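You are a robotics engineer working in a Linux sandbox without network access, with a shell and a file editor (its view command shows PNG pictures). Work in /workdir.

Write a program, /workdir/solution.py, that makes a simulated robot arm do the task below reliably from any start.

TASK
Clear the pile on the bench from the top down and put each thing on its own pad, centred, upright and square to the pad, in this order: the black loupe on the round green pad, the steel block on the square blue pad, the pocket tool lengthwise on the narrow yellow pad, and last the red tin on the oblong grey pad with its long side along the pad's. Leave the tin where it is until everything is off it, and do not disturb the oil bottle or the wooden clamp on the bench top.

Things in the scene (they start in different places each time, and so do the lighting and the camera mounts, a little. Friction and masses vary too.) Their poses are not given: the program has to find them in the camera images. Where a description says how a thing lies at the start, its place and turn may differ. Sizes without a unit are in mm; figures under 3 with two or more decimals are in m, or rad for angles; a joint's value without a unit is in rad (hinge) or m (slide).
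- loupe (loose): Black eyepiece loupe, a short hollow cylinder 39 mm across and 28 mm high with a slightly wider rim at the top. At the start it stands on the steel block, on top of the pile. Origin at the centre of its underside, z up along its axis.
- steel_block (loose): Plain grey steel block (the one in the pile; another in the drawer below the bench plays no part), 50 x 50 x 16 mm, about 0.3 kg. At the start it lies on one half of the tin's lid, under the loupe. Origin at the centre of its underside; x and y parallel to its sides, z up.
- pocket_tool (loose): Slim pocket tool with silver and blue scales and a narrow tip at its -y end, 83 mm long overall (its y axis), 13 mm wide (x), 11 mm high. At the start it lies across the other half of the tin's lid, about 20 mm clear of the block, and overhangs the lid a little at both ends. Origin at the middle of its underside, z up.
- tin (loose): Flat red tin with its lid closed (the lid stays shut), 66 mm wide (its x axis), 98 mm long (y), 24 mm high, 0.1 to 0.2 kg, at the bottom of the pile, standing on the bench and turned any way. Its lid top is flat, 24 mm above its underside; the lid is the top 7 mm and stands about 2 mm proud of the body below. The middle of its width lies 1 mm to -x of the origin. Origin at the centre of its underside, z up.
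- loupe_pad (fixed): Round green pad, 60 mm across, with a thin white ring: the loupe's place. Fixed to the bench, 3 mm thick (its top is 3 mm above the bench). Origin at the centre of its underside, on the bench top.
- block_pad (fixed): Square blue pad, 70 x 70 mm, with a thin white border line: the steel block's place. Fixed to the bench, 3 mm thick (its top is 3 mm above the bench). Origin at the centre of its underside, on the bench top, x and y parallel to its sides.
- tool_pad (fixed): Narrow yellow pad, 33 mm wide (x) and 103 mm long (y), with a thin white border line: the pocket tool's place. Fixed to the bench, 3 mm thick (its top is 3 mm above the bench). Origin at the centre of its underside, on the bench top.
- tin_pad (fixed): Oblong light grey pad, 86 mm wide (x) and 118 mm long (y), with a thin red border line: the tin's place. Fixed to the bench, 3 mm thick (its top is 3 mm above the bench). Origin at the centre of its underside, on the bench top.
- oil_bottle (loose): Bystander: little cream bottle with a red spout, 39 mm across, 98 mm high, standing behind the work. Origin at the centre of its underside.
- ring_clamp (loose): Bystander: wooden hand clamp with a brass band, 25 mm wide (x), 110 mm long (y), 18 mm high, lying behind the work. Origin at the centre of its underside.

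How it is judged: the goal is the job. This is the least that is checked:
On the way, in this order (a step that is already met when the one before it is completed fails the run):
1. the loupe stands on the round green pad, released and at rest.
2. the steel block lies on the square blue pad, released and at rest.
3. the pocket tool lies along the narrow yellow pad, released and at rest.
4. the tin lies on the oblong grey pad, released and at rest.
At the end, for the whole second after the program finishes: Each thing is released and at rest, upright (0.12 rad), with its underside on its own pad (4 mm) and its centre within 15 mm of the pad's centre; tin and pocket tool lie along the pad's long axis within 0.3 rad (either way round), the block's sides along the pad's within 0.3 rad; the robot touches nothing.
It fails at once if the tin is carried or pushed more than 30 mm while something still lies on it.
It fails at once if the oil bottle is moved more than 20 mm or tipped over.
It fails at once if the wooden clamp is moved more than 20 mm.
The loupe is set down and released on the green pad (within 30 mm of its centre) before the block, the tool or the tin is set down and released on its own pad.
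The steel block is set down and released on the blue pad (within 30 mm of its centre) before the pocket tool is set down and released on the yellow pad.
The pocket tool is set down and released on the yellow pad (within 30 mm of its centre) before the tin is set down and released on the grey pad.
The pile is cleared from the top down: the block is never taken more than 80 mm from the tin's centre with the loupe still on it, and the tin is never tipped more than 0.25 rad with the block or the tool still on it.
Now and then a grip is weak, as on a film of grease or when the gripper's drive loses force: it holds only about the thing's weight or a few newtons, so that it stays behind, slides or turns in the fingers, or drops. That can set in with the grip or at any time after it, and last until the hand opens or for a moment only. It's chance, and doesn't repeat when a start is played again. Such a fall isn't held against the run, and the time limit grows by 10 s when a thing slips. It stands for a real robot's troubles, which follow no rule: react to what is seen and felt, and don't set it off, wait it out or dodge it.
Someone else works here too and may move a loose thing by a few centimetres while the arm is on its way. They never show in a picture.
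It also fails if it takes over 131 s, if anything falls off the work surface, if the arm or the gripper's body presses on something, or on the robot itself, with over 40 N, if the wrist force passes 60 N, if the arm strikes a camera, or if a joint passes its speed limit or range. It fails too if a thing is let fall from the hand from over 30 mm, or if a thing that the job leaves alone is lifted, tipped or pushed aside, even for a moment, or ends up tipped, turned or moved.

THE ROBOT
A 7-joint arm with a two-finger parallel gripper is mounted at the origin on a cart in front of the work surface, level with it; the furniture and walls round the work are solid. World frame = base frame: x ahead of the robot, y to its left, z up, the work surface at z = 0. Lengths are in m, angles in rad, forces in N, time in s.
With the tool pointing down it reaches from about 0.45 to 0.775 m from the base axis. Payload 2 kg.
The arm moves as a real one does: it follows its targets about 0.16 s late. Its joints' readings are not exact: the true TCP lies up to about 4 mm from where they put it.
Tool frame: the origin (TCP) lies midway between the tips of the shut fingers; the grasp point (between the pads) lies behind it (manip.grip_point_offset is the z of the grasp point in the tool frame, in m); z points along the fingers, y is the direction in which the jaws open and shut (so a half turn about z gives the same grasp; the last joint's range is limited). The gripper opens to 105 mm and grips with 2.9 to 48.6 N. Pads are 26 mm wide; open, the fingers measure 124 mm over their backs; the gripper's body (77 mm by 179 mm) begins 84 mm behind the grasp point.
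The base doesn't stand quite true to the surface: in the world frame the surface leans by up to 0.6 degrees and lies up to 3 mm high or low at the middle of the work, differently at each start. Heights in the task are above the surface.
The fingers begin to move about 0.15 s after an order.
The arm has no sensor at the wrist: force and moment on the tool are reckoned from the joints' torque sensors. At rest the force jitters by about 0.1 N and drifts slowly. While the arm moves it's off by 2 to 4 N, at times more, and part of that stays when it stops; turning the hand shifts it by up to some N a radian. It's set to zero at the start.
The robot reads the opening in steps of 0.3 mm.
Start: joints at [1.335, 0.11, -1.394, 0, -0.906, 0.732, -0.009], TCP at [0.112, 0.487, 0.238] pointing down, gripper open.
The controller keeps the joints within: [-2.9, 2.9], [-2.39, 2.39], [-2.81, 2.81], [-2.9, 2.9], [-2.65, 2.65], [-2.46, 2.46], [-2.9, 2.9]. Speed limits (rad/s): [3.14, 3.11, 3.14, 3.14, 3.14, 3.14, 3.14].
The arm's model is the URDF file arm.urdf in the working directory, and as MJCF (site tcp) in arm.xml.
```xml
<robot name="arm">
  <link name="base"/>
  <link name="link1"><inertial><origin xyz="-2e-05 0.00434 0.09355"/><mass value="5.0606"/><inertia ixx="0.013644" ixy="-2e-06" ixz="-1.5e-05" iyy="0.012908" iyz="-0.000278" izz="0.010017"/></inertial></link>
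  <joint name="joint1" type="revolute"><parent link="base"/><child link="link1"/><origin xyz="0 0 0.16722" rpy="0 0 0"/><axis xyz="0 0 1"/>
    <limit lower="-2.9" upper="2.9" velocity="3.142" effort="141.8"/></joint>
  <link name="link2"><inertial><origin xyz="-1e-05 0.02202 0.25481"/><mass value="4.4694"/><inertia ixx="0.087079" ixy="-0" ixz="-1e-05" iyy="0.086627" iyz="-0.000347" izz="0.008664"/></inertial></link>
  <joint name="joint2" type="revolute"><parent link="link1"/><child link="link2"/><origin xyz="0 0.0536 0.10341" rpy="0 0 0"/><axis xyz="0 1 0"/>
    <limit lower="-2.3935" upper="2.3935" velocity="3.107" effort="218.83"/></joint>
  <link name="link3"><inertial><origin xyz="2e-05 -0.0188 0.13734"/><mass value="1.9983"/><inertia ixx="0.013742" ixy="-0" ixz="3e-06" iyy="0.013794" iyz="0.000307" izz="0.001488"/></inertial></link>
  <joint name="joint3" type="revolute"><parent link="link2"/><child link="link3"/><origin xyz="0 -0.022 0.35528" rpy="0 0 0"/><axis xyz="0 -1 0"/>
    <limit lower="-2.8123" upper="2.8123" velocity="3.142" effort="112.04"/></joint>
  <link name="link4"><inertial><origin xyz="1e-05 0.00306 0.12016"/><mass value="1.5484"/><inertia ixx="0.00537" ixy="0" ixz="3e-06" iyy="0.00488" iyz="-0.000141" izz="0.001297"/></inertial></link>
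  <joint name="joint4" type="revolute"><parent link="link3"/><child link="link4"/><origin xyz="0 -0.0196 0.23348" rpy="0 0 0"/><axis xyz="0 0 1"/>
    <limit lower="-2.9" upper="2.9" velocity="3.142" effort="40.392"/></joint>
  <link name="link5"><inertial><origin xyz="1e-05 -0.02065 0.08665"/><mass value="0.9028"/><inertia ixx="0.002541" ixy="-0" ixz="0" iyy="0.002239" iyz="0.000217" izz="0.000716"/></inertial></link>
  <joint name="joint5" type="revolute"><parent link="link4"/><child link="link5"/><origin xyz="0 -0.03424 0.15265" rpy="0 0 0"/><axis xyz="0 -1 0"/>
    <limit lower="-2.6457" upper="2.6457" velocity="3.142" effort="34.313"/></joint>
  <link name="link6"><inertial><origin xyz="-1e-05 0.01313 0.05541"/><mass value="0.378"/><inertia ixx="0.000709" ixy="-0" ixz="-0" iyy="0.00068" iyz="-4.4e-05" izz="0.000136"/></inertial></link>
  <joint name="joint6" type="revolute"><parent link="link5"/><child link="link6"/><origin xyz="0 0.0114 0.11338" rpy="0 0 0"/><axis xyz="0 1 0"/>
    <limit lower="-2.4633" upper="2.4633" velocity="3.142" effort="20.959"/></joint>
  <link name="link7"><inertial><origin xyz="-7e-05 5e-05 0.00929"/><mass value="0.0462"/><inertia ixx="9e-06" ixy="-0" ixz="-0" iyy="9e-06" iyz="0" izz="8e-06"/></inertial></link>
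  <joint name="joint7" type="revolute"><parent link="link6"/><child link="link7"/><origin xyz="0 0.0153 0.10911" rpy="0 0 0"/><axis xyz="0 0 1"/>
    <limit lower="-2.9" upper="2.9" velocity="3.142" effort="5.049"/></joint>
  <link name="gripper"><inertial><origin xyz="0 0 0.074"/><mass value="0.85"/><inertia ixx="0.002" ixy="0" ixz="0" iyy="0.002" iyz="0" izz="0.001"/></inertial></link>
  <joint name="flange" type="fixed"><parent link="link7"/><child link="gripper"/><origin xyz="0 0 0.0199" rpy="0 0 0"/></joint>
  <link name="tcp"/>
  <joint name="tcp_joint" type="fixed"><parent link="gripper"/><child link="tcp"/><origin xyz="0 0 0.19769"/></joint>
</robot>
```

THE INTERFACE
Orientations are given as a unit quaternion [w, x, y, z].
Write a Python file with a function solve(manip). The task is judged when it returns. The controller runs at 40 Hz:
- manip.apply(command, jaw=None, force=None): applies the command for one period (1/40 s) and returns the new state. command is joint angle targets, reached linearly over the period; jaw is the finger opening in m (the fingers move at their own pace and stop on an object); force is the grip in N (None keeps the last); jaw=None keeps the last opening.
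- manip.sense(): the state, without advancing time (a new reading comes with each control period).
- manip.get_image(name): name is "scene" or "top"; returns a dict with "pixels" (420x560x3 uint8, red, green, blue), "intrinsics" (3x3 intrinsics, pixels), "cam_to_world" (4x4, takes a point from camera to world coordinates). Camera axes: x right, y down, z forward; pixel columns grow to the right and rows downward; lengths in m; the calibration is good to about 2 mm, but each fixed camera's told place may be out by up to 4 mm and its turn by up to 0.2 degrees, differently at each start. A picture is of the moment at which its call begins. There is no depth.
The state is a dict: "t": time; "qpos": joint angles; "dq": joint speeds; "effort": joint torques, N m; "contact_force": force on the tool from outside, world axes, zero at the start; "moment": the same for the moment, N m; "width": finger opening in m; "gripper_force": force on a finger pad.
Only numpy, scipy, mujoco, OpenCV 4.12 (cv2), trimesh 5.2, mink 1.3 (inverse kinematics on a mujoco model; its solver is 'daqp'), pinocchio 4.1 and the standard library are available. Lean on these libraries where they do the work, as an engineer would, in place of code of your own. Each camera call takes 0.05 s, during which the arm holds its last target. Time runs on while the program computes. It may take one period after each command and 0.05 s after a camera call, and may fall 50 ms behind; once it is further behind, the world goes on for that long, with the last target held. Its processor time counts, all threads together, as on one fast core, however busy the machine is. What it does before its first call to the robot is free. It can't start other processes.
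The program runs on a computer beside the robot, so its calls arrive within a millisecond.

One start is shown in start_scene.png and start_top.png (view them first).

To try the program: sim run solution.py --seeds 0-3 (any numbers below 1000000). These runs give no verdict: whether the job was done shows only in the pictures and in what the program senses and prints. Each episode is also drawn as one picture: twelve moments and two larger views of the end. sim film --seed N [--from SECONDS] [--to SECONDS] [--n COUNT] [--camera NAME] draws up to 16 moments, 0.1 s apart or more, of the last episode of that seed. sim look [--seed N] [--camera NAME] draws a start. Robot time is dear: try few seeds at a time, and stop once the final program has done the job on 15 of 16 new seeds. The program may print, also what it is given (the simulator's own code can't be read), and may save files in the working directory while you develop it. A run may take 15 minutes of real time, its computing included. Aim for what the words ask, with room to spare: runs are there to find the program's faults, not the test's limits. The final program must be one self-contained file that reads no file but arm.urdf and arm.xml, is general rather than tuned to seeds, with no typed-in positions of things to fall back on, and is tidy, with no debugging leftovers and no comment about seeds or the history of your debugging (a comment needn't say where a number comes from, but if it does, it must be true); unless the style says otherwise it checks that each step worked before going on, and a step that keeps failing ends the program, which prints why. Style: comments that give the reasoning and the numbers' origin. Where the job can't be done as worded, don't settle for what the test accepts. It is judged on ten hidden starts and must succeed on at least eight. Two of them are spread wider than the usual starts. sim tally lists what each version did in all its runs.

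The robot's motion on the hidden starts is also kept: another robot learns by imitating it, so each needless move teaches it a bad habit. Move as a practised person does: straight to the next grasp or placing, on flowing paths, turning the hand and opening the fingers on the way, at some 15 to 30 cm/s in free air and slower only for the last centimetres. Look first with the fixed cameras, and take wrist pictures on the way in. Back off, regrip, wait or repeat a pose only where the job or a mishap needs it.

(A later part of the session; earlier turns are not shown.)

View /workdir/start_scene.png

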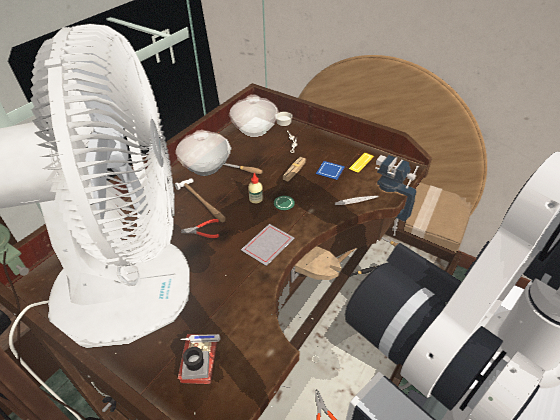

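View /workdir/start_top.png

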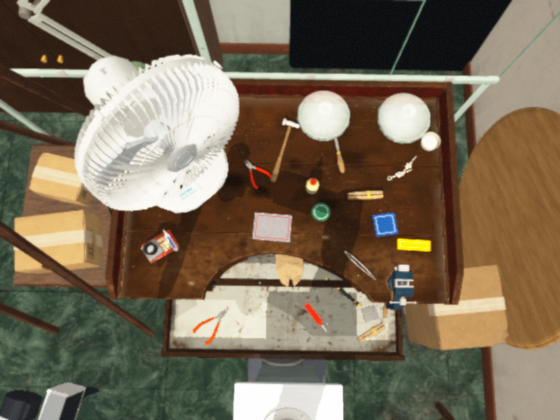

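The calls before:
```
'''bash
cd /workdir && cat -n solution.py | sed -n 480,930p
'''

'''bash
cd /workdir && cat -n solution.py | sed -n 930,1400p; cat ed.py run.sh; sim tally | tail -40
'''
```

```text
   480	    projection of points given above the bench, and the plane.
   481	    """
   482	    # Spreads are about half of the stated limits: 4 mm and 0.2 deg; 3 mm and 0.6 deg.
   483	    spread = np.r_[np.tile([2 * MM] * 3 + [0.0016] * 3, 2), 1.7 * MM, 0.0045, 0.0045]
   484	    points = np.array([point for point, _ in sightings])
   485	    pixels = np.array([seen for _, seen in sightings]).transpose(1, 0, 2)
   486	
   487	    def model(x):
   488	        errors = x[:15] * spread
   489	        height, slope_x, slope_y = plane = errors[12:]
   490	        lean = np.eye(4)
   491	        lean[2] = slope_x, slope_y, 1, plane_row((0, 0)) @ plane
   492	        projections = []
   493	        for image, error in zip(images, errors[:12].reshape(2, 6)):
   494	            pose = np.array(image["cam_to_world"], float)
   495	            pose[:3, 3] += error[:3]
   496	            pose[:3, :3] = Rotation.from_rotvec(error[3:]).as_matrix() @ pose[:3, :3]
   497	            projections.append(image["intrinsics"] @ (np.linalg.inv(pose) @ lean)[:3])
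   498	        return projections, plane
   499	
   500	    def residuals(x):
   501	        moved = np.c_[points[:, :2] + x[15:].reshape(-1, 2) * MM, points[:, 2], np.ones(len(points))]
   502	        h = moved @ np.transpose(model(x)[0], (0, 2, 1))
   503	        return np.r_[x[:15], (h[..., :2] / h[..., 2:] - pixels).ravel() / 0.35]  # pixels' spread
   504	
   505	    return model(least_squares(residuals, np.zeros(15 + 2 * len(points)), method="lm").x)
   506	
   507	
   508	# ------------------------------------------------------------------------------------ moving
   509	
   510	FAST, LIFT, SINK = 0.27, 0.13, 0.10  # m/s in free air
   511	# Meeting the bench at 20 mm/s gave some 25 N. So the hand goes no faster than that where it
   512	# expects a touch, and no faster than 35 mm/s where it might meet something by mishap.
   513	CAREFUL, FEEL = 0.035, 0.018
   514	TURN_RATE = 1.5                      # rad/s
   515	CLEAR = 18 * MM                      # kept between the hand and whatever it passes
   516	LOAD_CLEAR = 10 * MM                 # kept under a load that has slid as low as it can
   517	FINGER_WIDTH, FINGER_THICKNESS = 26 * MM, 9.5 * MM
   518	MAX_OPENING = 105 * MM
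   519	BODY_FOOT = 90 * MM                  # above the fingertips: 84 + 11.5 mm, less a margin
   520	
   521	
   522	def cylinder(axis, centre, start, end, radius):
   523	    """Points whose hull is a cylinder along the y (1) or z (2) axis; sizes in mm."""
   524	    across = circle(radius)[0] + (0, centre * MM)
   525	    return np.vstack([np.insert(across, axis, along * MM, axis=1) for along in (start, end)])
   526	
   527	
   528	# Hulls round the arm's links, in their frames, sized to hide them in the pictures.
   529	LINK_HULLS = [
   530	    ("gripper", grid((-42, 42), (-93, 93), (15, 105)) * MM),
   531	    ("link6", cylinder(2, 15, 0, 150, 28)),
   532	    ("link6", cylinder(1, 0, -105, 45, 35)),
   533	    ("link5", cylinder(2, -22, 0, 115, 35)),
   534	    ("link5", cylinder(1, 0, -45, 110, 45)),
   535	    ("link5", cylinder(1, -35, 60, 110, 30)),
   536	    ("link4", cylinder(2, 0, 0, 150, 36)),
   537	    ("link3", cylinder(2, -20, 0, 250, 46)),
   538	    ("link3", cylinder(1, 0, -70, 160, 70)),
   539	    ("link2", cylinder(2, 30, -60, 360, 70)),
   540	]
   541	
   542	
   543	# The points that come nearest the fan, as (x, y, height above the fingertips): on the gripper's
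   544	# body, with x along the jaws, and on the wrist's housing, with x pointing away from the base.
   545	BODY_POINTS = np.r_[grid((-90, 0, 90), (-22, 22), 178), grid(0, (-57, 57), 150)] * MM
   546	WRIST_POINTS = grid(30, (-95, -35, 30), 327) * MM
   547	FAN_CLEAR = 18 * MM
   548	
   549	
   550	def fan_gaps(xy, z, yaw):
   551	    """How far each of those points (last axis) is from the fan, with the hand upright."""
   552	    xy, z, yaw = xy[..., None, :], np.asarray(z)[..., None], np.asarray(yaw)[..., None]
   553	    gaps = []
   554	    for points, turn in ((BODY_POINTS, yaw), (WRIST_POINTS, np.arctan2(xy[..., 1], xy[..., 0]))):
   555	        flat = xy + turned(points[:, :2], turn) - FAN_CENTRE[:2]
   556	        up = z + points[:, 2] - FAN_CENTRE[2]
   557	        axial = flat @ FAN_AXIS[:2] + up * FAN_AXIS[2]
   558	        radial = np.sqrt(np.maximum((flat ** 2).sum(-1) + up ** 2 - axial ** 2, 0))
   559	        size = np.hypot(axial / FAN_DEPTH, radial / FAN_RADIUS)
   560	        gaps.append(size * (size - 1) / np.hypot(axial / FAN_DEPTH ** 2, radial / FAN_RADIUS ** 2))
   561	    shape = np.broadcast_shapes(*(g.shape[:-1] for g in gaps))
   562	    return np.concatenate([np.broadcast_to(g, shape + g.shape[-1:]) for g in gaps], -1)
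   563	
   564	
   565	def lean_for(pose):
   566	    """How far the hand must lean back from the fan, about its fingertips.
   567	
   568	    Some pads lie so near the fan that an upright wrist would strike it, and the force reading
   569	    does not show such a touch. A load set down 0.09 rad askew still settles flat.
   570	    """
   571	    levers = np.r_[BODY_POINTS[:, 2], WRIST_POINTS[:, 2]]
   572	    return np.clip(((FAN_CLEAR - fan_gaps(pose[:2], pose[2], pose[3])) / levers).max(), 0, 0.09)
   573	
   574	
   575	class Arm:
   576	    """Follows waypoints. A lead point runs along them at their speeds, and the command is its
   577	    average over the last 0.35 s, which rounds the corners and eases every start and stop."""
   578	
   579	    SMOOTHING = np.hanning(16)[1:-1] / np.hanning(16).sum()
   580	
   581	    def __init__(self, manip):
   582	        self.manip = manip
   583	        self.model = mujoco.MjModel.from_xml_path("arm.xml")
   584	        self.data = mujoco.MjData(self.model)
   585	        self.state = manip.sense()
   586	        self.joints = np.array(self.state["qpos"])
   587	        self.ik = mink.Configuration(self.model)
   588	        self.tcp_task = mink.FrameTask("tcp", "site", position_cost=1.0, orientation_cost=0.5)
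   589	        # The spare freedom stays near the start's posture, with the forearm unrolled.
   590	        self.posture_task = mink.PostureTask(self.model, np.array([0, 1, 1, 5, 1, 1, 0]) * 1e-3)
   591	        self.posture_task.set_target(self.joints)
   592	        self.plane = Estimate([2.5 * MM, 0.006, 0.005], MM)  # takes in the TCP's error of height
   593	        self.jaw, self.grip_force = MAX_OPENING, None
   594	        self.trail = deque(maxlen=len(self.SMOOTHING))
   595	        self.leans = deque([0.0] * len(self.SMOOTHING), maxlen=len(self.SMOOTHING))
   596	        self.waiting = False  # the lead point stays where it is
   597	        self.forces = deque([self.state["contact_force"]] * 10, maxlen=10)
   598	        self.halt()
   599	
   600	    def pose(self):
   601	        """The measured hand pose."""
   602	        q = self.data.qpos[:] = self.state["qpos"]
   603	        mujoco.mj_kinematics(self.model, self.data)
   604	        x, y, z = self.data.site("tcp").xpos
   605	        axes = self.data.site("tcp").xmat.reshape(3, 3)
   606	        unwound = q[0] + np.pi / 2 - q[6]  # tells which whole turn the yaw is on
   607	        yaw = unwound + wrap(np.arctan2(axes[1, 1], axes[0, 1]) - unwound, 2 * np.pi)
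   608	        return np.array([x, y, z - plane_row((x, y)) @ self.plane.value, yaw])
   609	
   610	    def solve_joints(self, pose, lean, start, rounds):
   611	        c, s = np.cos(pose[3]), np.sin(pose[3])
   612	        rotation = mink.SO3.from_matrix(np.array([[-s, c, 0], [c, s, 0], [0, 0, -1.0]]))
   613	        rotation = mink.SO3.exp(lean * np.cross(FAN_AXIS, (0, 0, 1))) @ rotation
   614	        position = pose[:3] + (0, 0, plane_row(pose) @ self.plane.value)
   615	        self.tcp_task.set_target(mink.SE3.from_rotation_and_translation(rotation, position))
   616	        self.ik.update(start)
   617	        for _ in range(rounds):
   618	            tasks = [self.tcp_task, self.posture_task]
   619	            self.ik.integrate_inplace(mink.solve_ik(self.ik, tasks, 1.0, "daqp", 1e-9), 1.0)
   620	        return self.ik.q
   621	
   622	    def parts(self, joints=None):
   623	        """Corner points of boxes round the arm, as it stands or with the given joints."""
   624	        self.data.qpos[:] = self.state["qpos"] if joints is None else joints
   625	        mujoco.mj_kinematics(self.model, self.data)
   626	        finger = grid((-17, 17), (-4, 14), (100, 201)) * MM + (0, self.state["width"] / 2, 0)
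   627	        hulls = LINK_HULLS + [("gripper", finger), ("gripper", finger * (1, -1, 1))]
   628	        bodies = [(self.data.body(link), points) for link, points in hulls]
   629	        return [body.xpos + points @ body.xmat.reshape(3, 3).T for body, points in bodies]
   630	
   631	    def halt(self):
   632	        """Stop at once, where the hand is."""
   633	        self.jump_to(self.pose())
   634	        self.waypoints = deque()
   635	
   636	    def brake(self, floor):
   637	        """Come gently to rest, but from now on stay above the given height."""
   638	        self.waypoints = deque()
   639	        self.trail.extend([np.maximum(p, (-np.inf, -np.inf, floor, -np.inf)) for p in self.trail])
   640	        self.lead = self.trail[-1]
   641	
   642	    def follow(self, waypoints):
   643	        """Take a new list of (pose, speed)."""
   644	        self.waypoints = deque(waypoints)
   645	
   646	    def shift(self, offset):
   647	        self.waypoints = deque((pose + offset, speed) for pose, speed in self.waypoints)
   648	
   649	    def moving(self, early=0):
   650	        """Whether the command is still under way; `early` calls it done so many periods sooner."""
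   651	        return bool(self.waypoints) or not np.array_equal(self.trail[early], self.lead)
   652	
   653	    def advance(self):
   654	        left = PERIOD
   655	        while self.waypoints and left > 0 and not self.waiting:
   656	            goal, speed = self.waypoints[0]
   657	            step = goal - self.lead
   658	            duration = max(np.linalg.norm(step[:3]) / speed, abs(step[2]) / LIFT,
   659	                           abs(step[3]) / TURN_RATE)
   660	            if duration <= left:
   661	                self.lead = self.waypoints.popleft()[0]
   662	            else:
   663	                self.lead = self.lead + step * left / duration
   664	            left -= duration
   665	        self.trail.append(self.lead)
   666	        self.leans.append(lean_for(self.lead))
   667	
   668	    def tick(self):
   669	        self.advance()
   670	        pose, lean = self.SMOOTHING @ np.array(self.trail), self.SMOOTHING @ np.array(self.leans)
   671	        self.joints = self.solve_joints(pose, lean, self.joints, 2)
   672	        self.state = self.manip.apply(self.joints, self.jaw, self.grip_force)
   673	        self.forces.append(self.state["contact_force"])
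   674	
   675	    def picture(self, name):
   676	        """Take a picture in stride: the two periods for which the call holds the target are
   677	        made up for, one before it and one after. Also returns the arm's parts at that moment."""
   678	        self.advance()
   679	        self.tick()
   680	        parts = self.parts()
   681	        image = self.manip.get_image(name)
   682	        self.advance()
   683	        return image, parts
   684	
   685	    def push(self):
   686	        """The force's rise over the last 0.2 s; the reading itself drifts by several newtons."""
   687	        forces = np.array(self.forces)
   688	        return forces[-1] - forces[:5].mean(0)
   689	
   690	    def learn_height(self, row, error):
   691	        """A touch came `error` higher than the plane says: correct it, and stay put."""
   692	        self.plane.learn(row, error)
   693	        self.halt()
   694	
   695	    def jump_to(self, pose):
   696	        """Order a small step without smoothing."""
   697	        self.lead = pose
   698	        self.trail.extend([pose] * self.trail.maxlen)
   699	
   700	
   701	def hand_boxes(x, y, yaw, opening, held=None):
   702	    """The hand's parts as boxes, their feet measured from the fingertips; x, y, yaw broadcast."""
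   703	    boxes = [Box(x, y, yaw, opening / 2 + FINGER_THICKNESS, FINGER_WIDTH / 2, 0, 0, 0),
   704	             Box(x, y, yaw, 90 * MM, 45 * MM, 0, 0, BODY_FOOT)]
   705	    if held:
   706	        # A load may slide down unnoticed until only its top edge is held.
   707	        size = held.box()
   708	        boxes.append(Box(x, y, yaw, size.hx, size.hy + held.balance, size.radius, 0, -held.height))
   709	    return boxes
   710	
   711	
   712	def stacked(boxes):
   713	    """Many boxes as one of arrays, which run along the last axis."""
   714	    return Box(*np.array(boxes, float).T)
   715	
   716	
   717	def clearance(parts, z, obstacles):
   718	    """The least gap between the hand's parts, tips at height z, and obstacles that reach them."""
   719	    least = np.inf
   720	    for part in parts:
   721	        gaps = np.where(obstacles.top > z + part.foot - MM, gap(part, obstacles), np.inf)
   722	        least = np.minimum(least, gaps.min(-1))
   723	    return least
   724	
   725	
   726	def arch(heights):
   727	    """The lowest arch (upper hull) over evenly spaced heights."""
   728	    hull = [0]
   729	    while hull[-1] < len(heights) - 1:
   730	        rest = heights[hull[-1] + 1:] - heights[hull[-1]]
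   731	        hull.append(hull[-1] + 1 + np.argmax(rest / np.arange(1, len(rest) + 1)))
   732	    return np.interp(np.arange(len(heights)), hull, heights[hull])
   733	
   734	
   735	def route(start, goal, opening, obstacles, held=None):
   736	    """Waypoints up from start and across to above goal, no lower than either.
   737	
   738	    The best of a fan of curves is taken: short, low, within reach and away from the fan. A load
   739	    also stays over the bench, so that one that slips lands there and not in the drawer.
   740	    """
   741	    chord = goal[:2] - start[:2]
   742	    length = np.hypot(*chord)
   743	    t = np.linspace(0, 1, int(np.clip(length / 0.012, 3, 60)))
   744	    bends = np.array([-0.2, -0.13, -0.08, -0.04, 0, 0.04, 0.08, 0.13, 0.2]) / max(length, 0.25)
   745	    sideways = grid(bends, bends) @ np.array([3 * t * (1 - t) ** 2, 3 * t ** 2 * (1 - t)])
   746	    xy = start[:2] + t[:, None] * chord + sideways[..., None] * turned(chord, np.pi / 2)
   747	    yaw = start[3] + t * (goal[3] - start[3])
   748	
   749	    reach = np.linalg.norm(xy, axis=-1)
   750	    trespass = np.maximum(0.47 - reach, 0) + np.maximum(reach - 0.75, 0)
   751	    rough_z = np.maximum(start[2] + t * (goal[2] - start[2]), 0.06)
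   752	    trespass += 4 * np.maximum(1.5 * FAN_CLEAR - fan_gaps(xy, rough_z, yaw).min(-1), 0)
   753	    if held:
   754	        trespass += np.maximum(0.05 - depth_on_bench(xy), 0)
   755	    lengths = np.linalg.norm(np.diff(xy, axis=1), axis=-1).sum(1)
   756	    cost = lengths * (1 + 25 * trespass.mean(1))
   757	    best = np.argsort(cost)[:24]
   758	    xy, cost = xy[best], cost[best]
   759	
   760	    need = np.tile(np.full(len(t), min(start[2], goal[2])), (len(xy), 1))
   761	    need[:, 0], need[:, -1] = start[2], goal[2]
   762	    for part in hand_boxes(xy[..., :1], xy[..., 1:], yaw[:, None], opening, held):
   763	        gaps = gap(part, obstacles)
   764	        # Keep 18 mm beside things too, but less near an end that itself lies close to one:
   765	        # coming in low from the free side is safer than sinking along the thing's flank.
   766	        margin = CLEAR
   767	        for end, away in ((0, t), (-1, 1 - t)):
   768	            near = gaps[0, end] - MM + 0.3 * length * away[:, None]
   769	            margin = np.minimum(margin, np.where(gaps[0, end] > 2 * MM, near, CLEAR))
   770	        over = obstacles.top - part.foot + (LOAD_CLEAR if part.foot < 0 else CLEAR)
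   771	        need = np.maximum(need, np.where(gaps < margin, over, 0).max(-1))
   772	    need = maximum_filter1d(need, 5, axis=1)  # smoothing cuts corners by some 25 mm: two points
   773	    need = np.minimum(np.maximum.accumulate(need, 1),
   774	                      np.maximum.accumulate(need[:, ::-1], 1)[:, ::-1])  # no dips on the way
   775	    k = np.argmin(cost + need.max(1) + (4 if held else 1) * need.mean(1))
   776	    heights = arch(need[k])
   777	    if held:  # a load keeps low, on slopes of 1 in 5, to have less far to fall
   778	        heights = np.minimum(heights, (need[k] - 0.2 * length * np.abs(t - t[:, None])).max(1))
   779	    # Easing in and out over 4 and 6 cm lets the lagging arm leave and arrive upright, not aslant.
   780	    speeds = np.minimum(np.interp(length * t, (0, 0.04), (LIFT, FAST)),
   781	                        np.interp(length * (1 - t), (0, 0.06), (SINK, FAST)))
   782	    return list(zip(np.c_[xy[k], heights, yaw], speeds))
   783	
   784	
   785	def descent(above, goal, stages):
   786	    """Waypoints straight down from a height; stages: (height to reach, speed), from the top."""
   787	    return [(np.r_[goal[:2], z, goal[3]], speed) for z, speed in stages if z < above]
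   788	
   789	
   790	def wrist_angle(xy, yaw):
   791	    """The last joint's angle for a hand pose."""
   792	    return np.arctan2(xy[1], xy[0]) + np.pi / 2 - yaw
   793	
   794	
   795	def hand_yaws(xy, yaw, symmetry):
   796	    """The hand's turns that grip alike, with the last joint 0.2 rad inside its range."""
   797	    step = min(symmetry, np.pi) or np.pi / 12
   798	    yaws = yaw + step * np.arange(-48, 49)
   799	    return yaws[np.abs(wrist_angle(xy, yaws)) < 2.7]
   800	
   801	
   802	def crowding(room):
   803	    """The cost of little room, in radians of turning. 12 mm is ample for 4 mm of TCP error."""
   804	    return (np.maximum(12 * MM - room, 0) / (5 * MM)) ** 2
   805	
   806	
   807	# ------------------------------------------------------------------------------------ the job
   808	
   809	# The hand's pose and opening for the grip; then the load's place and the hand's yaw there.
   810	Plan = namedtuple("Plan", "pick opening spot place_yaw")
   811	MATCHED = 0.42       # things in place score 0.5 to 0.9
   812	FOUND = 0.5          # a search of a wide area meets more look-alikes
   813	RELEASE = 5 * MM     # each finger's travel to let go
   814	
   815	
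   816	class Job:
   817	    def __init__(self, manip):
   818	        self.loads = make_loads()
   819	        self.bystanders = make_bystanders()
   820	        self.bench_points = whole_bench()
   821	        self.arm = Arm(manip)
   822	        self.cameras = {}
   823	        self.watcher = None
   824	        self.in_doubt = False
   825	        # Where the cameras show the hand, less where its joints put it: a few millimetres.
   826	        self.offset = Estimate([3 * MM, 3 * MM, 0.005, 0.005], 1.5 * MM)
   827	
   828	    # -------------------------------------------------------------- what is where
   829	
   830	    def boxes(self, but=None):
   831	        things = [t for t in self.loads if not t.lost] + self.bystanders
   832	        return FURNITURE + [t.box() for t in things if t is not but]
   833	
   834	    def level_at(self, load, xy):
   835	        """The height of what would carry a load at xy: another load, a pad or the bench."""
   836	        lower = [t for t in self.loads if t is not load and not t.lost
   837	                 and t.level < load.level + load.height / 2]
   838	        pads = [t.pad for t in self.loads]
   839	        return max([t.top for t in lower + pads if t.covers_point(xy)], default=0.0)
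   840	
   841	    def take_view(self, name):
   842	        image, parts = self.arm.picture(name)
   843	        return View(self.cameras[name], parts, image["pixels"])
   844	
   845	    def first_look(self):
   846	        """Find everything from above, reconcile the two cameras, then fit in both at once."""
   847	        loupe, block, tool, tin = self.loads
   848	        pads = [load.pad for load in self.loads]
   849	        block.level = tool.level = tin.height
   850	        loupe.level = block.top
   851	        images = [self.arm.manip.get_image(name) for name in CAMERAS]
   852	        cameras = [Camera(name, image["intrinsics"] @ np.linalg.inv(image["cam_to_world"])[:3],
   853	                          np.ones(3)) for name, image in zip(CAMERAS, images)]
   854	
   855	        def look():
   856	            parts = self.arm.parts()
   857	            return [View(camera, parts, image["pixels"]) for camera, image in zip(cameras, images)]
   858	
   859	        def accept(thing, match):
   860	            if match.score < MATCHED / 2:
   861	                raise Stop(f"the {thing.name} is not to be seen")
   862	            thing.pose = match.pose
   863	
   864	        def find(thing, centres, others=()):
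   865	            accept(thing, finish(Matcher(thing, views[:1], others).search(centres, thing.level)))
   866	
   867	        views = look()
   868	        find(tin.pad, self.bench_points)
   869	        cameras = [camera._replace(balance=view.white_balance(tin.pad))
   870	                   for camera, view in zip(cameras, views)]
   871	        views = look()
   872	        points, taken = self.bench_points, tin.pad
   873	        for thing in pads[:3] + [tin] + self.bystanders:
   874	            # A place that is taken is searched no more: the yellow pad could pass for the clamp.
   875	            points = points[gap(taken.box(), Box(*points.T, 0, 0, 0, 0, 0)) > 10 * MM]
   876	            find(thing, points)
   877	            taken = thing
   878	        for thing in (loupe, tool):
   879	            find(thing, around(tin.pose, 0.055))
   880	        block.pose = loupe.pose
   881	        find(block, around(loupe.pose, 0.02), [loupe.box()])
   882	
   883	        sightings = []
   884	        for thing in pads + [self.bystanders[1], tool]:  # flat, so their height is beyond doubt
   885	            matcher = Matcher(thing, views[1:], self.boxes(thing))
   886	            centres = around(thing.pose, 0.024)  # the cameras have disagreed by up to 16 mm
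   887	            score = matcher.scores(centres, thing.pose[2:], thing.level)[0]
   888	            match = matcher.refine(np.r_[centres[score.argmax()], thing.pose[2]], thing.level)
   889	            if match.score > 0.6 and match.seen > 0.8:
   890	                points = [np.r_[pose[:2], thing.top] for pose in (thing.pose, match.pose)]
   891	                sightings.append((points[0], [v.project(p) for v, p in zip(views, points)]))
   892	        if not sightings:
   893	            raise Stop("the two cameras agree on nothing")
   894	        projections, self.arm.plane.value = calibrate(images, sightings)
   895	        self.arm.halt()
   896	        for view, projection in zip(views, projections):
   897	            view.projection = projection
   898	            self.cameras[view.name] = Camera(view.name, projection, view.balance)
   899	        for thing in pads + self.bystanders + self.loads:
   900	            accept(thing, Matcher(thing, views, self.boxes(thing)).refine(thing.pose, thing.level))
   901	
   902	    def on_top(self, load):
   903	        """The loads that lie on this one."""
   904	        return [t for t in self.loads if not t.lost and t.level > load.level + load.height / 2
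   905	                and load.covers_point(t.pose)]
   906	
   907	    def quality(self, view, load):
   908	        """How well a view shows a load: 2 for measuring, 1 for noticing a move, 0 not at all."""
   909	        if load.lost or self.on_top(load):
   910	            return 0
   911	        share = view.share(load.box(), self.boxes(load))
   912	        return int(share > 0.5) + int(share > 0.85)
   913	
   914	    def track(self, view, target=None):
   915	        """Update every bare load that the view shows, following any that has moved (sliced)."""
   916	        for load in self.loads:
   917	            quality = self.quality(view, load)
   918	            if not quality:
   919	                continue
   920	            tolerance = (5 if quality == 2 else 10) * MM
   921	            matcher = Matcher(load, [view], self.boxes(load))
   922	            yield
   923	            match = matcher.refine(load.pose, load.level)
   924	            yield
   925	            if match.score < FOUND or np.hypot(*(match.pose - load.pose)[:2]) > tolerance:
   926	                self.in_doubt |= load is target
   927	                found = yield from matcher.search(around(load.pose, 0.07), load.level)
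   928	                if found.score > match.score + 0.1 and found.seen > 0.5:
   929	                    match = found
   930	            if match.score < MATCHED:
```

```text
   930	            if match.score < MATCHED:
   931	                # A middling score proves nothing: the edge of the arm's shadow does that too.
   932	                load.lost = match.score < MATCHED / 2 and quality == 2
   933	                continue
   934	            change = load.change_to(match.pose)
   935	            distance = np.hypot(*change[:2])
   936	            if distance > 10 * MM:
   937	                load.pose = load.pose + change
   938	                load.checked, load.offset_rows = quality == 2, None
   939	                yield from self.follow_pile(load, load.pose - change, [view])
   940	            elif quality == 2:
   941	                if load.offset_rows is not None:
   942	                    self.offset.learn(load.offset_rows, change[:2])
   943	                # Small differences from an earlier measurement are noise, and are averaged.
   944	                noise = load.checked and distance < 4 * MM and abs(change[2]) < 0.1
   945	                load.pose = load.pose + change * (0.3 if noise else 1)
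   946	                load.checked, load.offset_rows = True, None
   947	        self.in_doubt = False
   948	
   949	    def follow_pile(self, load, before, views):
   950	        """A load has moved from a pose. See whether the rest of the pile went with it (sliced)."""
   951	        pile = [t for t in self.loads if t is not load and not t.lost and not t.placed()
   952	                and np.hypot(*(t.pose - before)[:2]) < 0.1]
   953	        if pile and load.level > 5 * MM:
   954	            turns = [load.pose[2] - before[2]] if load.symmetry else np.linspace(-0.75, 0.75, 11)
   955	            guesses = [[t.pose for t in pile]]
   956	            guesses += [[np.r_[load.pose[:2] + turned((t.pose - before)[:2], turn), t.pose[2] + turn]
   957	                         for t in pile] for turn in turns]
   958	            matchers = [Matcher(t, views, [load.box()]) for t in pile]
   959	            totals = []
   960	            for poses in guesses:
   961	                yield
   962	                totals.append(sum(matcher.refine(pose, t.level).score
   963	                                  for matcher, pose, t in zip(matchers, poses, pile)))
   964	            for t, pose in zip(pile, guesses[np.argmax(totals)]):
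   965	                t.pose = pose
   966	        # One that has left its support has been measured at the wrong height.
   967	        load.lost = abs(self.level_at(load, load.pose) - load.level) > 5 * MM
   968	
   969	    def watch(self, target):
   970	        """Keep an eye on the target and on what was just set down, more often when near."""
   971	        while True:
   972	            parts, worth = self.arm.parts(), {}
   973	            for name in CAMERAS:
   974	                view = View(self.cameras[name], parts)
   975	                worth[name] = sum(self.quality(view, t) if t is target
   976	                                  else 3 * (self.quality(view, t) == 2)
   977	                                  for t in self.loads if t is target or not t.checked)
   978	                yield
   979	            name = max(worth, key=worth.get)
   980	            far = target and np.hypot(*(target.pose[:2] - self.arm.lead[:2])) > 0.35
   981	            due = self.arm.state["t"] + (0.05 if not worth[name] else 0.6 if far else 0.3)
   982	            if worth[name]:
   983	                yield from self.track(self.take_view(name), target)
   984	            while self.arm.state["t"] < due:
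   985	                yield "idle"
   986	
   987	    def tick(self):
   988	        """One control period, with about half of it given to the watcher."""
   989	        until = time.process_time() + PERIOD / 2
   990	        while self.watcher and time.process_time() < until and next(self.watcher) != "idle":
   991	            pass
   992	        self.arm.tick()
   993	
   994	    def stop_watching(self):
   995	        self.watcher, self.in_doubt, self.arm.waiting = None, False, False
   996	
   997	    def viewpoint(self, boxes, cameras):
   998	        """The nearest hand pose that shows each box to so many cameras, or failing that most."""
   999	        here = self.arm.lead
  1000	        azimuth, reach = np.arctan2(here[1], here[0]), np.hypot(*here[:2])
  1001	        best = -1, None
  1002	        drawn_in = min(reach - 0.05, 0.54) if reach > 0.52 else reach
  1003	        swings = (0, -0.15, 0.15, -0.3, 0.3, -0.45, 0.45, -0.6, 0.6, -0.8, 0.8)
  1004	        for radius, swing in [(reach, 0)] + [(drawn_in, swing) for swing in swings]:
  1005	            pose = np.r_[turned(np.array([radius, 0]), azimuth + swing), 0.12, here[3] + swing]
  1006	            if abs(azimuth + swing) > 0.9 or fan_gaps(pose[:2], *pose[2:]).min() < FAN_CLEAR:
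  1007	                continue
  1008	            joints = self.arm.joints + np.eye(7)[0] * swing
  1009	            parts = self.arm.parts(self.arm.solve_joints(pose, 0, joints, 4))
  1010	            views = [View(camera, parts) for camera in self.cameras.values()]
  1011	            shown = np.mean([sorted(view.share(box, FURNITURE if cameras == 1 else ())
  1012	                                    for view in views)[-cameras:] for box in boxes])
  1013	            if shown > 0.97:
  1014	                return pose
  1015	            if shown > best[0] + 0.03:
  1016	                best = shown, pose
  1017	        return best[1]
  1018	
  1019	    def go_to(self, pose, rise_to=0.0):
  1020	        """Travel with an empty hand, first rising straight to a height, and come to rest."""
  1021	        arm = self.arm
  1022	        start = np.r_[arm.lead[:2], max(arm.lead[2], rise_to), arm.lead[3]]
  1023	        arm.follow(route(start, pose, max(arm.jaw, arm.state["width"]), stacked(self.boxes())))
  1024	        while arm.moving():
  1025	            self.tick()
  1026	
  1027	    def recover(self):
  1028	        """Stand clear and find the lost loads again, in both cameras and at any height."""
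  1029	        for radius in (0.05, 0.16):
  1030	            lost = [load for load in self.loads if load.lost]
  1031	            areas = [Box(*load.pose, 0, 0, radius, load.height) for load in lost]
  1032	            # A lost load may be anywhere near the fingers, so they first rise clear of it.
  1033	            rise_to = max([load.top for load in lost] + [0.04]) + CLEAR
  1034	            self.go_to(self.viewpoint(areas, 2), rise_to)
  1035	            views = [self.take_view(name) for name in CAMERAS]
  1036	            for load in lost:
  1037	                self.find_again(load, views, 2.5 * radius)
  1038	            if not any(load.lost for load in self.loads):
  1039	                return
  1040	        raise Stop("cannot find the " + " and the ".join(t.name for t in self.loads if t.lost)
  1041	                   + " lying upright on the bench")
  1042	
  1043	    def find_again(self, load, views, radius):
  1044	        """Search round a load's last place, at every height it could lie at."""
  1045	        points = self.bench_points[np.hypot(*(self.bench_points - load.pose[:2]).T) < radius]
  1046	        near = [t for t in self.loads
  1047	                if t is not load and np.hypot(*(t.pose - load.pose)[:2]) < radius + 0.05]
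  1048	        # Things on their pads are where they are believed to be; the pile may have been moved.
  1049	        settled = [t.box() for t in self.loads if t.placed() and not t.lost]
  1050	        before, matches = (load.pose, load.level), []
  1051	        for level in {0.0} | {t.top for t in near}:
  1052	            load.level = level
  1053	            matcher = Matcher(load, views, FURNITURE + settled)
  1054	            match = finish(matcher.search(points, level))
  1055	            pads = [t.pad.top for t in self.loads if t.pad.covers_point(match.pose)]
  1056	            match = matcher.refine(match.pose, max([level] + pads))
  1057	            box = load.box()._replace(x=match.pose[0], y=match.pose[1], yaw=match.pose[2])
  1058	            free = all(gap(box, b) > -4 * MM for b in settled if b.top > level + 5 * MM)
  1059	            # Seen by both cameras, it scores well only at its true height.
  1060	            sure = match.seen > 1.3 or (
  1061	                match.seen > 0.7 and abs(self.level_at(load, match.pose) - level) < 5 * MM)
  1062	            if free and sure and match.score > FOUND:
  1063	                matches.append(match)
  1064	        for match in sorted(matches, key=lambda m: -m.score):
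  1065	            load.pose, load.level = before[0], match.level
  1066	            load.pose = load.pose + load.change_to(match.pose)
  1067	            finish(self.follow_pile(load, before[0], views))
  1068	            if not load.lost:
  1069	                load.checked, load.offset_rows = True, None
  1070	                return
  1071	        load.pose, load.level = before
  1072	
  1073	    # -------------------------------------------------------------- handling one load
  1074	
  1075	    def hand_offset(self, xy):
  1076	        return offset_rows(xy) @ self.offset.value
  1077	
  1078	    def plan(self, load):
  1079	        """The grip and the placing that leave the fingers room and turn the wrist least."""
  1080	        obstacles, pad = stacked(self.boxes(load)), load.pad
  1081	        xy = load.pose[:2] + turned(np.array([0, load.balance]), load.pose[2])
  1082	        z = load.level + load.tip_height
  1083	        pick_yaws = hand_yaws(xy, load.pose[2], load.symmetry)
  1084	        spare = np.array([16, 12, 9, 6]) * MM  # beside each finger
  1085	        openings = np.minimum(load.width + 2 * spare, MAX_OPENING)
  1086	        room = clearance(hand_boxes(*xy, pick_yaws[:, None, None], openings[:, None]), z, obstacles)
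  1087	        room_by_fan = fan_gaps(xy, load.top + CLEAR, pick_yaws)[:, :len(BODY_POINTS)].min(1)
  1088	        pick_costs = crowding(room) + crowding(spare) + crowding(room_by_fan / 2)[:, None]
  1089	
  1090	        # Beside the vice the load may have to sit a few millimetres off the pad's centre.
  1091	        nudges = np.vstack([[0, 0], circle(3, 6)[0]])
  1092	        spots = pad.pose[:2] + nudges
  1093	        place_yaws = hand_yaws(pad.pose, pad.pose[2], load.symmetry)
  1094	        parts = hand_boxes(spots[:, :1], spots[:, 1:], place_yaws[:, None, None],
  1095	                           load.width + 2 * RELEASE, load)
  1096	        room = clearance(parts, pad.top + load.tip_height, obstacles)
  1097	        room_by_fan = fan_gaps(pad.pose[:2], 0.05, place_yaws)[:, :len(BODY_POINTS)].min(1)
  1098	        place_costs = (crowding(room + 2 * MM) + crowding(room_by_fan / 2)[:, None]
  1099	                       + np.hypot(*nudges.T) / (6 * MM))
  1100	
  1101	        now = wrist_angle(self.arm.lead, self.arm.lead[3])
  1102	        first, second = wrist_angle(xy, pick_yaws)[:, None], wrist_angle(pad.pose, place_yaws)
  1103	        cost = (abs(first - now) + 1.1 * abs(second - first) + 0.1 * abs(second)
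  1104	                + pick_costs.min(1)[:, None] + place_costs.min(1))
  1105	        i, j = np.unravel_index(cost.argmin(), cost.shape)
  1106	        return Plan(np.r_[xy - self.hand_offset(xy), z, pick_yaws[i]],
  1107	                    openings[pick_costs[i].argmin()], spots[place_costs[j].argmin()], place_yaws[j])
  1108	
  1109	    def careful_below(self, height, parts, load):
  1110	        """Where a descent turns careful: at the given height, or above a close neighbour."""
  1111	        obstacles = stacked(self.boxes(load))
  1112	        for part in parts:
  1113	            close = obstacles.top[gap(part, obstacles) < 8 * MM]
  1114	            height = max(height, close.max(initial=0) - part.foot + 5 * MM)
  1115	        return height
  1116	
  1117	    def next_load(self):
  1118	        return next((load for load in self.loads if not load.placed()), None)
  1119	
  1120	    def aim(self, load):
  1121	        """Set off for the load. Returns the plan and the number of waypoints in the descent."""
  1122	        arm, plan = self.arm, self.plan(load)
  1123	        x, y, z, yaw = plan.pick
  1124	        path = route(arm.lead, plan.pick, max(plan.opening, arm.state["width"]),
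  1125	                     stacked(self.boxes()))
  1126	        careful = self.careful_below(load.top + 6 * MM, hand_boxes(x, y, yaw, plan.opening), load)
  1127	        last = [(z + 6 * MM, CAREFUL), (z - 12 * MM, FEEL)] if load.thin else [(z, CAREFUL)]
  1128	        down = descent(path[-1][0][2], plan.pick, [(careful, SINK)] + last)
  1129	        arm.follow(path + down)
  1130	        return plan, len(down)
  1131	
  1132	    def reach(self, load):
  1133	        """Bring the open fingers round the load, watching it on the way. None if that fails."""
  1134	        arm = self.arm
  1135	        load.checked, self.watcher = False, self.watch(load)
  1136	        (plan, stages), aimed = self.aim(load), load.pose
  1137	        while arm.moving(early=7):  # the fingers are slow to start, so they get their order early
  1138	            change = load.pose - aimed
  1139	            if np.hypot(*change[:2]) > 6 * MM or abs(change[2]) > 0.15:
  1140	                print(f"the {load.name} has moved by {np.hypot(*change[:2]) / MM:.0f} mm")
  1141	                plan, stages = self.aim(load)
  1142	            elif change.any():
  1143	                offset = np.insert(change, 2, 0)
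  1144	                arm.shift(offset)
  1145	                plan = plan._replace(pick=plan.pick + offset)
  1146	            aimed = load.pose
  1147	
  1148	            x, y, z, yaw = arm.pose()
  1149	            landing = len(arm.waypoints) <= stages
  1150	            fingers = hand_boxes(x, y, yaw, plan.opening)[:1]
  1151	            if landing or clearance(fingers, z - 4 * MM, stacked(self.boxes())) > 5 * MM:
  1152	                arm.jaw = plan.opening
  1153	            if landing and z < load.top + 15 * MM and not self.in_doubt:
  1154	                self.stop_watching()
  1155	            arm.waiting = landing and self.in_doubt
  1156	            self.tick()
  1157	            if landing and z < load.top + 12 * MM and arm.push()[2] > 4.5:
  1158	                return plan if self.fingers_landed(load) else None
  1159	            if self.bumped():
  1160	                load.lost = True
  1161	            if any(t.lost for t in self.loads) or self.next_load() is not load:
  1162	                return None
  1163	        return plan
  1164	
  1165	    def bumped(self):
  1166	        """Stop if the hand has run into something; in free air the push stays under 5 N."""
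  1167	        force, push = self.arm.state["contact_force"], self.arm.push()
  1168	        easing = np.linalg.norm(force) < np.linalg.norm(force - push)  # leaving a touch
  1169	        if np.linalg.norm(push) < 10 or easing:
  1170	            return False
  1171	        print("the hand has met something in its way")
  1172	        self.arm.halt()
  1173	        return True
  1174	
  1175	    def fingers_landed(self, load):
  1176	        """The fingertips have met something. True if it is what the load lies on."""
  1177	        arm = self.arm
  1178	        self.stop_watching()
  1179	        arm.halt()
  1180	        error = arm.lead[2] - load.level
  1181	        if error > 9 * MM:
  1182	            print(f"the fingers have met something above the {load.name}")
  1183	            load.lost = True
  1184	            return False
  1185	        arm.learn_height(plane_row(arm.lead), error)
  1186	        # Ease off, or the closing fingers would drag the support along. The joints stick, so
  1187	        # the order to rise has to lead by some millimetres until the hand stirs.
  1188	        touched = arm.lead
  1189	        arm.jump_to(touched + (0, 0, 9 * MM, 0))
  1190	        for _ in range(30):
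  1191	            self.tick()
  1192	            if arm.pose()[2] > touched[2] + 0.7 * MM:
  1193	                break
  1194	        arm.jump_to(touched + (0, 0, 2 * MM, 0))
  1195	        return True
  1196	
  1197	    def grip(self, load, plan):
  1198	        """Close the fingers; True if they hold something of the load's width."""
  1199	        arm = self.arm
  1200	        arm.jaw, arm.grip_force = 0.0, load.force
  1201	        start = arm.state["width"]
  1202	        widths = deque([np.inf] * 3, maxlen=3)
  1203	        for _ in range(60):
  1204	            self.tick()
  1205	            widths.append(arm.state["width"])
  1206	            if widths[-1] < start - 2 * MM and widths[0] - widths[-1] < 0.5 * MM:
  1207	                break
  1208	        excess = arm.state["width"] - load.width
  1209	        if abs(excess) < 5 * MM:
  1210	            return True
  1211	        print(f"the fingers shut to {arm.state['width'] / MM:.0f} mm, not on the {load.name}")
  1212	        self.open_to(max(plan.opening, arm.state["width"] + 2 * RELEASE))
  1213	        if load.level > 5 * MM and abs(arm.state["width"] - self.loads[-1].width) < 4 * MM:
  1214	            arm.learn_height(plane_row(arm.lead), load.tip_height)  # low enough to catch the tin
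  1215	        load.lost = True
  1216	        return False
  1217	
  1218	    def open_to(self, opening):
  1219	        arm = self.arm
  1220	        arm.jaw = min(opening, MAX_OPENING)
  1221	        for _ in range(40):
  1222	            self.tick()
  1223	            if arm.state["width"] > arm.jaw - 6 * MM:
  1224	                return
  1225	        raise Stop("the fingers do not open")
  1226	
  1227	    def carry(self, load, plan):
  1228	        """Take the gripped load to its pad, lower it until it touches, and let go.
  1229	
  1230	        Returns False if the grip goes weak before the load is off its place, with the fingers
  1231	        open round it again.
  1232	        """
  1233	        arm, pad = self.arm, load.pad
  1234	        gripped, picked, held_width = arm.lead, arm.pose(), arm.state["width"]
  1235	        # The jaws have centred the load between them; along the pads it lies as it did.
  1236	        along = turned(np.array([0, 1.0]), picked[3])
  1237	        turning = turned(np.eye(2), plan.place_yaw - picked[3]).T @ np.outer(along, along)
  1238	        in_hand = turning @ (load.pose[:2] - picked[:2] - self.hand_offset(picked))
  1239	        z = pad.top + load.tip_height
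  1240	        place = np.r_[plan.spot - in_hand - self.hand_offset(plan.spot), z, plan.place_yaw]
  1241	        slid = pad.top + load.height  # the hand's height if the load lands having slid all it can
  1242	        careful = self.careful_below(slid + 5 * MM,
  1243	                                     hand_boxes(*place[[0, 1, 3]], load.width, load), load)
  1244	
  1245	        def set_off(height, extra):
  1246	            """Straight up first: a load that stays behind is then not dragged over as well."""
  1247	            path = route(np.r_[arm.lead[:2], height + extra, arm.lead[3]],
  1248	                         np.r_[place[:2], slid + extra, place[3]],
  1249	                         load.width, stacked(self.boxes(load)), load)
  1250	            stages = [(careful, SINK), (z + 7 * MM, CAREFUL), (z - 14 * MM, FEEL)]
  1251	            arm.follow(path + descent(path[-1][0][2], place, stages))
  1252	
  1253	        set_off(load.top, LOAD_CLEAR)
  1254	        load.checked, bumps = False, 0
  1255	        while True:
  1256	            self.tick()
  1257	            here = arm.pose()
  1258	            if arm.state["width"] < held_width - 4 * MM:
  1259	                print(f"the {load.name} has slipped out of the fingers")
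  1260	                arm.jaw = held_width + 2 * RELEASE  # or the fingers would pinch it on its way out
  1261	                arm.brake(here[2] + 5 * MM)
  1262	                load.pose, load.lost = np.r_[here[:2], load.pose[2]], True
  1263	                while arm.moving():
  1264	                    self.tick()
  1265	                return True
  1266	            # A sound grip reads within a few percent of the ordered force.
  1267	            weak = arm.state["gripper_force"] < 0.9 * load.force
  1268	            if weak and np.linalg.norm((here - picked)[:3]) < 1.5 * MM:
  1269	                print(f"the grip on the {load.name} is weak")
  1270	                arm.halt()
  1271	                arm.jump_to(gripped)
  1272	                self.open_to(held_width + 2 * RELEASE)
  1273	                return False
  1274	            over_pad = np.hypot(*(here - place)[:2]) < 6 * MM and here[2] < slid + 10 * MM
  1275	            touched = arm.push()[2] > 5.5
  1276	            # A weak grip lets the load slide up at the touch, unfelt. Then the height must do:
  1277	            # 5 mm below where it was due, it is on the pad or all but on it.
  1278	            if over_pad and (touched or here[2] < z - (MM if weak else 5 * MM)):
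  1279	                break
  1280	            if not over_pad and self.bumped():
  1281	                bumps += 1
  1282	                if bumps > 2:
  1283	                    raise Stop(f"the way to the {pad.name} is blocked")
  1284	                set_off(here[2], 25 * MM)
  1285	            if not arm.moving():
  1286	                raise Stop(f"the {load.name} does not meet the {pad.name}")
  1287	        arm.halt()
  1288	        error = (here[2] - pad.top) - (picked[2] - load.level)
  1289	        # More than 6 mm is a load that has slid, not the bench's slope.
  1290	        if touched and abs(error) < 6 * MM and lean_for(picked) + lean_for(here) < 0.02:
  1291	            arm.learn_height(plane_row(here) - plane_row(picked), error)
  1292	        load.pose = np.r_[here[:2] + self.hand_offset(here) + in_hand,
  1293	                          load.pose[2] + here[3] - picked[3]]
  1294	        load.level = pad.top
  1295	        load.offset_rows = offset_rows(here) - turning @ offset_rows(picked)
  1296	        self.open_to(held_width + 2 * RELEASE)
  1297	        return True
  1298	
  1299	    def withdraw(self):
  1300	        """Lift the hand clear, checking on the way whatever has not been seen on its pad."""
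  1301	        unchecked = [load for load in self.loads if not load.checked]
  1302	        self.watcher = self.watch(None)
  1303	        self.go_to(self.viewpoint([load.box() for load in unchecked or self.loads], 1))
  1304	        for _ in range(40):
  1305	            if all(load.checked or load.lost for load in self.loads) and not self.in_doubt:
  1306	                break
  1307	            self.tick()
  1308	        self.stop_watching()
  1309	        for load in self.loads:
  1310	            load.lost |= not load.checked
  1311	
  1312	    def run(self):
  1313	        self.first_look()
  1314	        while True:
  1315	            if any(load.lost for load in self.loads):
  1316	                self.recover()
  1317	            load = self.next_load()
  1318	            if load is None:
  1319	                if all(load.checked for load in self.loads):
  1320	                    return
  1321	                self.withdraw()
  1322	                continue
  1323	            load.count_try()
  1324	            plan = self.reach(load)
  1325	            self.stop_watching()
  1326	            while plan and self.grip(load, plan) and not self.carry(load, plan):
  1327	                load.count_try()
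  1328	
  1329	
  1330	def solve(manip):
  1331	    job = Job(manip)
  1332	    try:
  1333	        job.run()
  1334	    except Stop as reason:
  1335	        print(f"stopped: {reason}")
  1336	        return
  1337	    for load in job.loads:
  1338	        distance, turn = load.misplacement()
  1339	        print(f"{load.name}: {distance / MM:.1f} mm from its pad's centre, turned {turn:.2f} rad")
class Ed:
    def __enter__(s): s.t=open('/workdir/solution.py').read(); return s
    def __exit__(s,e,*a):
        if e is None: open('/workdir/solution.py','w').write(s.t)
    def rep(s,a,b):
        assert s.t.count(a)==1,(a,s.t.count(a)); s.t=s.t.replace(a,b)
    def span(s,a,b,new):
        assert s.t.count(a)==1,(a,s.t.count(a))
        i=s.t.index(a);j=s.t.index(b,i);s.t=s.t[:i]+new+s.t[j:]
#!/bin/bash
cd /workdir; cat solution.py $2 hook.py > dev.py; sim run dev.py --seeds $1 > last.txt; cat last.txt >> all.txt
grep -v "touch rel\|drawn, pic\|printed:" last.txt | sed 's/ (forces smoothed.*limit)//; s/ of it while the program computed//; s/ from its pad.s centre, turned//' 
versions 1-4: 31 runs
version 5, dev.py: 5 runs, on seeds 1,3-5,14; peak wrist force 0 N, highest fall 0 mm, largest shift of a thing to be left alone 0 mm
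version 6, dev.py: 5 runs, on seeds 1,3-5,14; peak wrist force 17 N, highest fall 1 mm, largest shift of a thing to be left alone 0 mm
version 7, dev.py: 6 runs, on seeds 3,5-9; peak wrist force 16 N, highest fall 0 mm, largest shift of a thing to be left alone 0 mm
version 8, dev.py: 8 runs, on seeds 10-13,15-18; peak wrist force 25 N, highest fall 0 mm, largest shift of a thing to be left alone 0 mm
version 9, pr.py: 1 runs, on seeds 4; peak wrist force 2 N, highest fall 0 mm, largest shift of a thing to be left alone 0 mm
version 10, pr.py: 1 runs, on seeds 4; peak wrist force 1 N, highest fall 0 mm, largest shift of a thing to be left alone 0 mm
version 11, pr.py: 1 runs, on seeds 4; peak wrist force 12 N, highest fall 0 mm, largest shift of a thing to be left alone 0 mm
version 12, dev.py: 7 runs, on seeds 10-11,19-23; peak wrist force 25 N, highest fall 0 mm, largest shift of a thing to be left alone 0 mm
version 13, dev.py: 3 runs, on seeds 30-32; peak wrist force 22 N, highest fall 0 mm, largest shift of a thing to be left alone 0 mm
version 14, dev.py: 3 runs, on seeds 33-35; peak wrist force 41 N, highest fall 17 mm, largest shift of a thing to be left alone 0 mm
version 15, dev.py: 3 runs, on seeds 30-32; peak wrist force 16 N, highest fall 0 mm, largest shift of a thing to be left alone 0 mm
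version 16, dev.py: 3 runs, on seeds 33,36-37; peak wrist force 35 N, highest fall 16 mm, largest shift of a thing to be left alone 0 mm
The program as it stands hasn't run.
```

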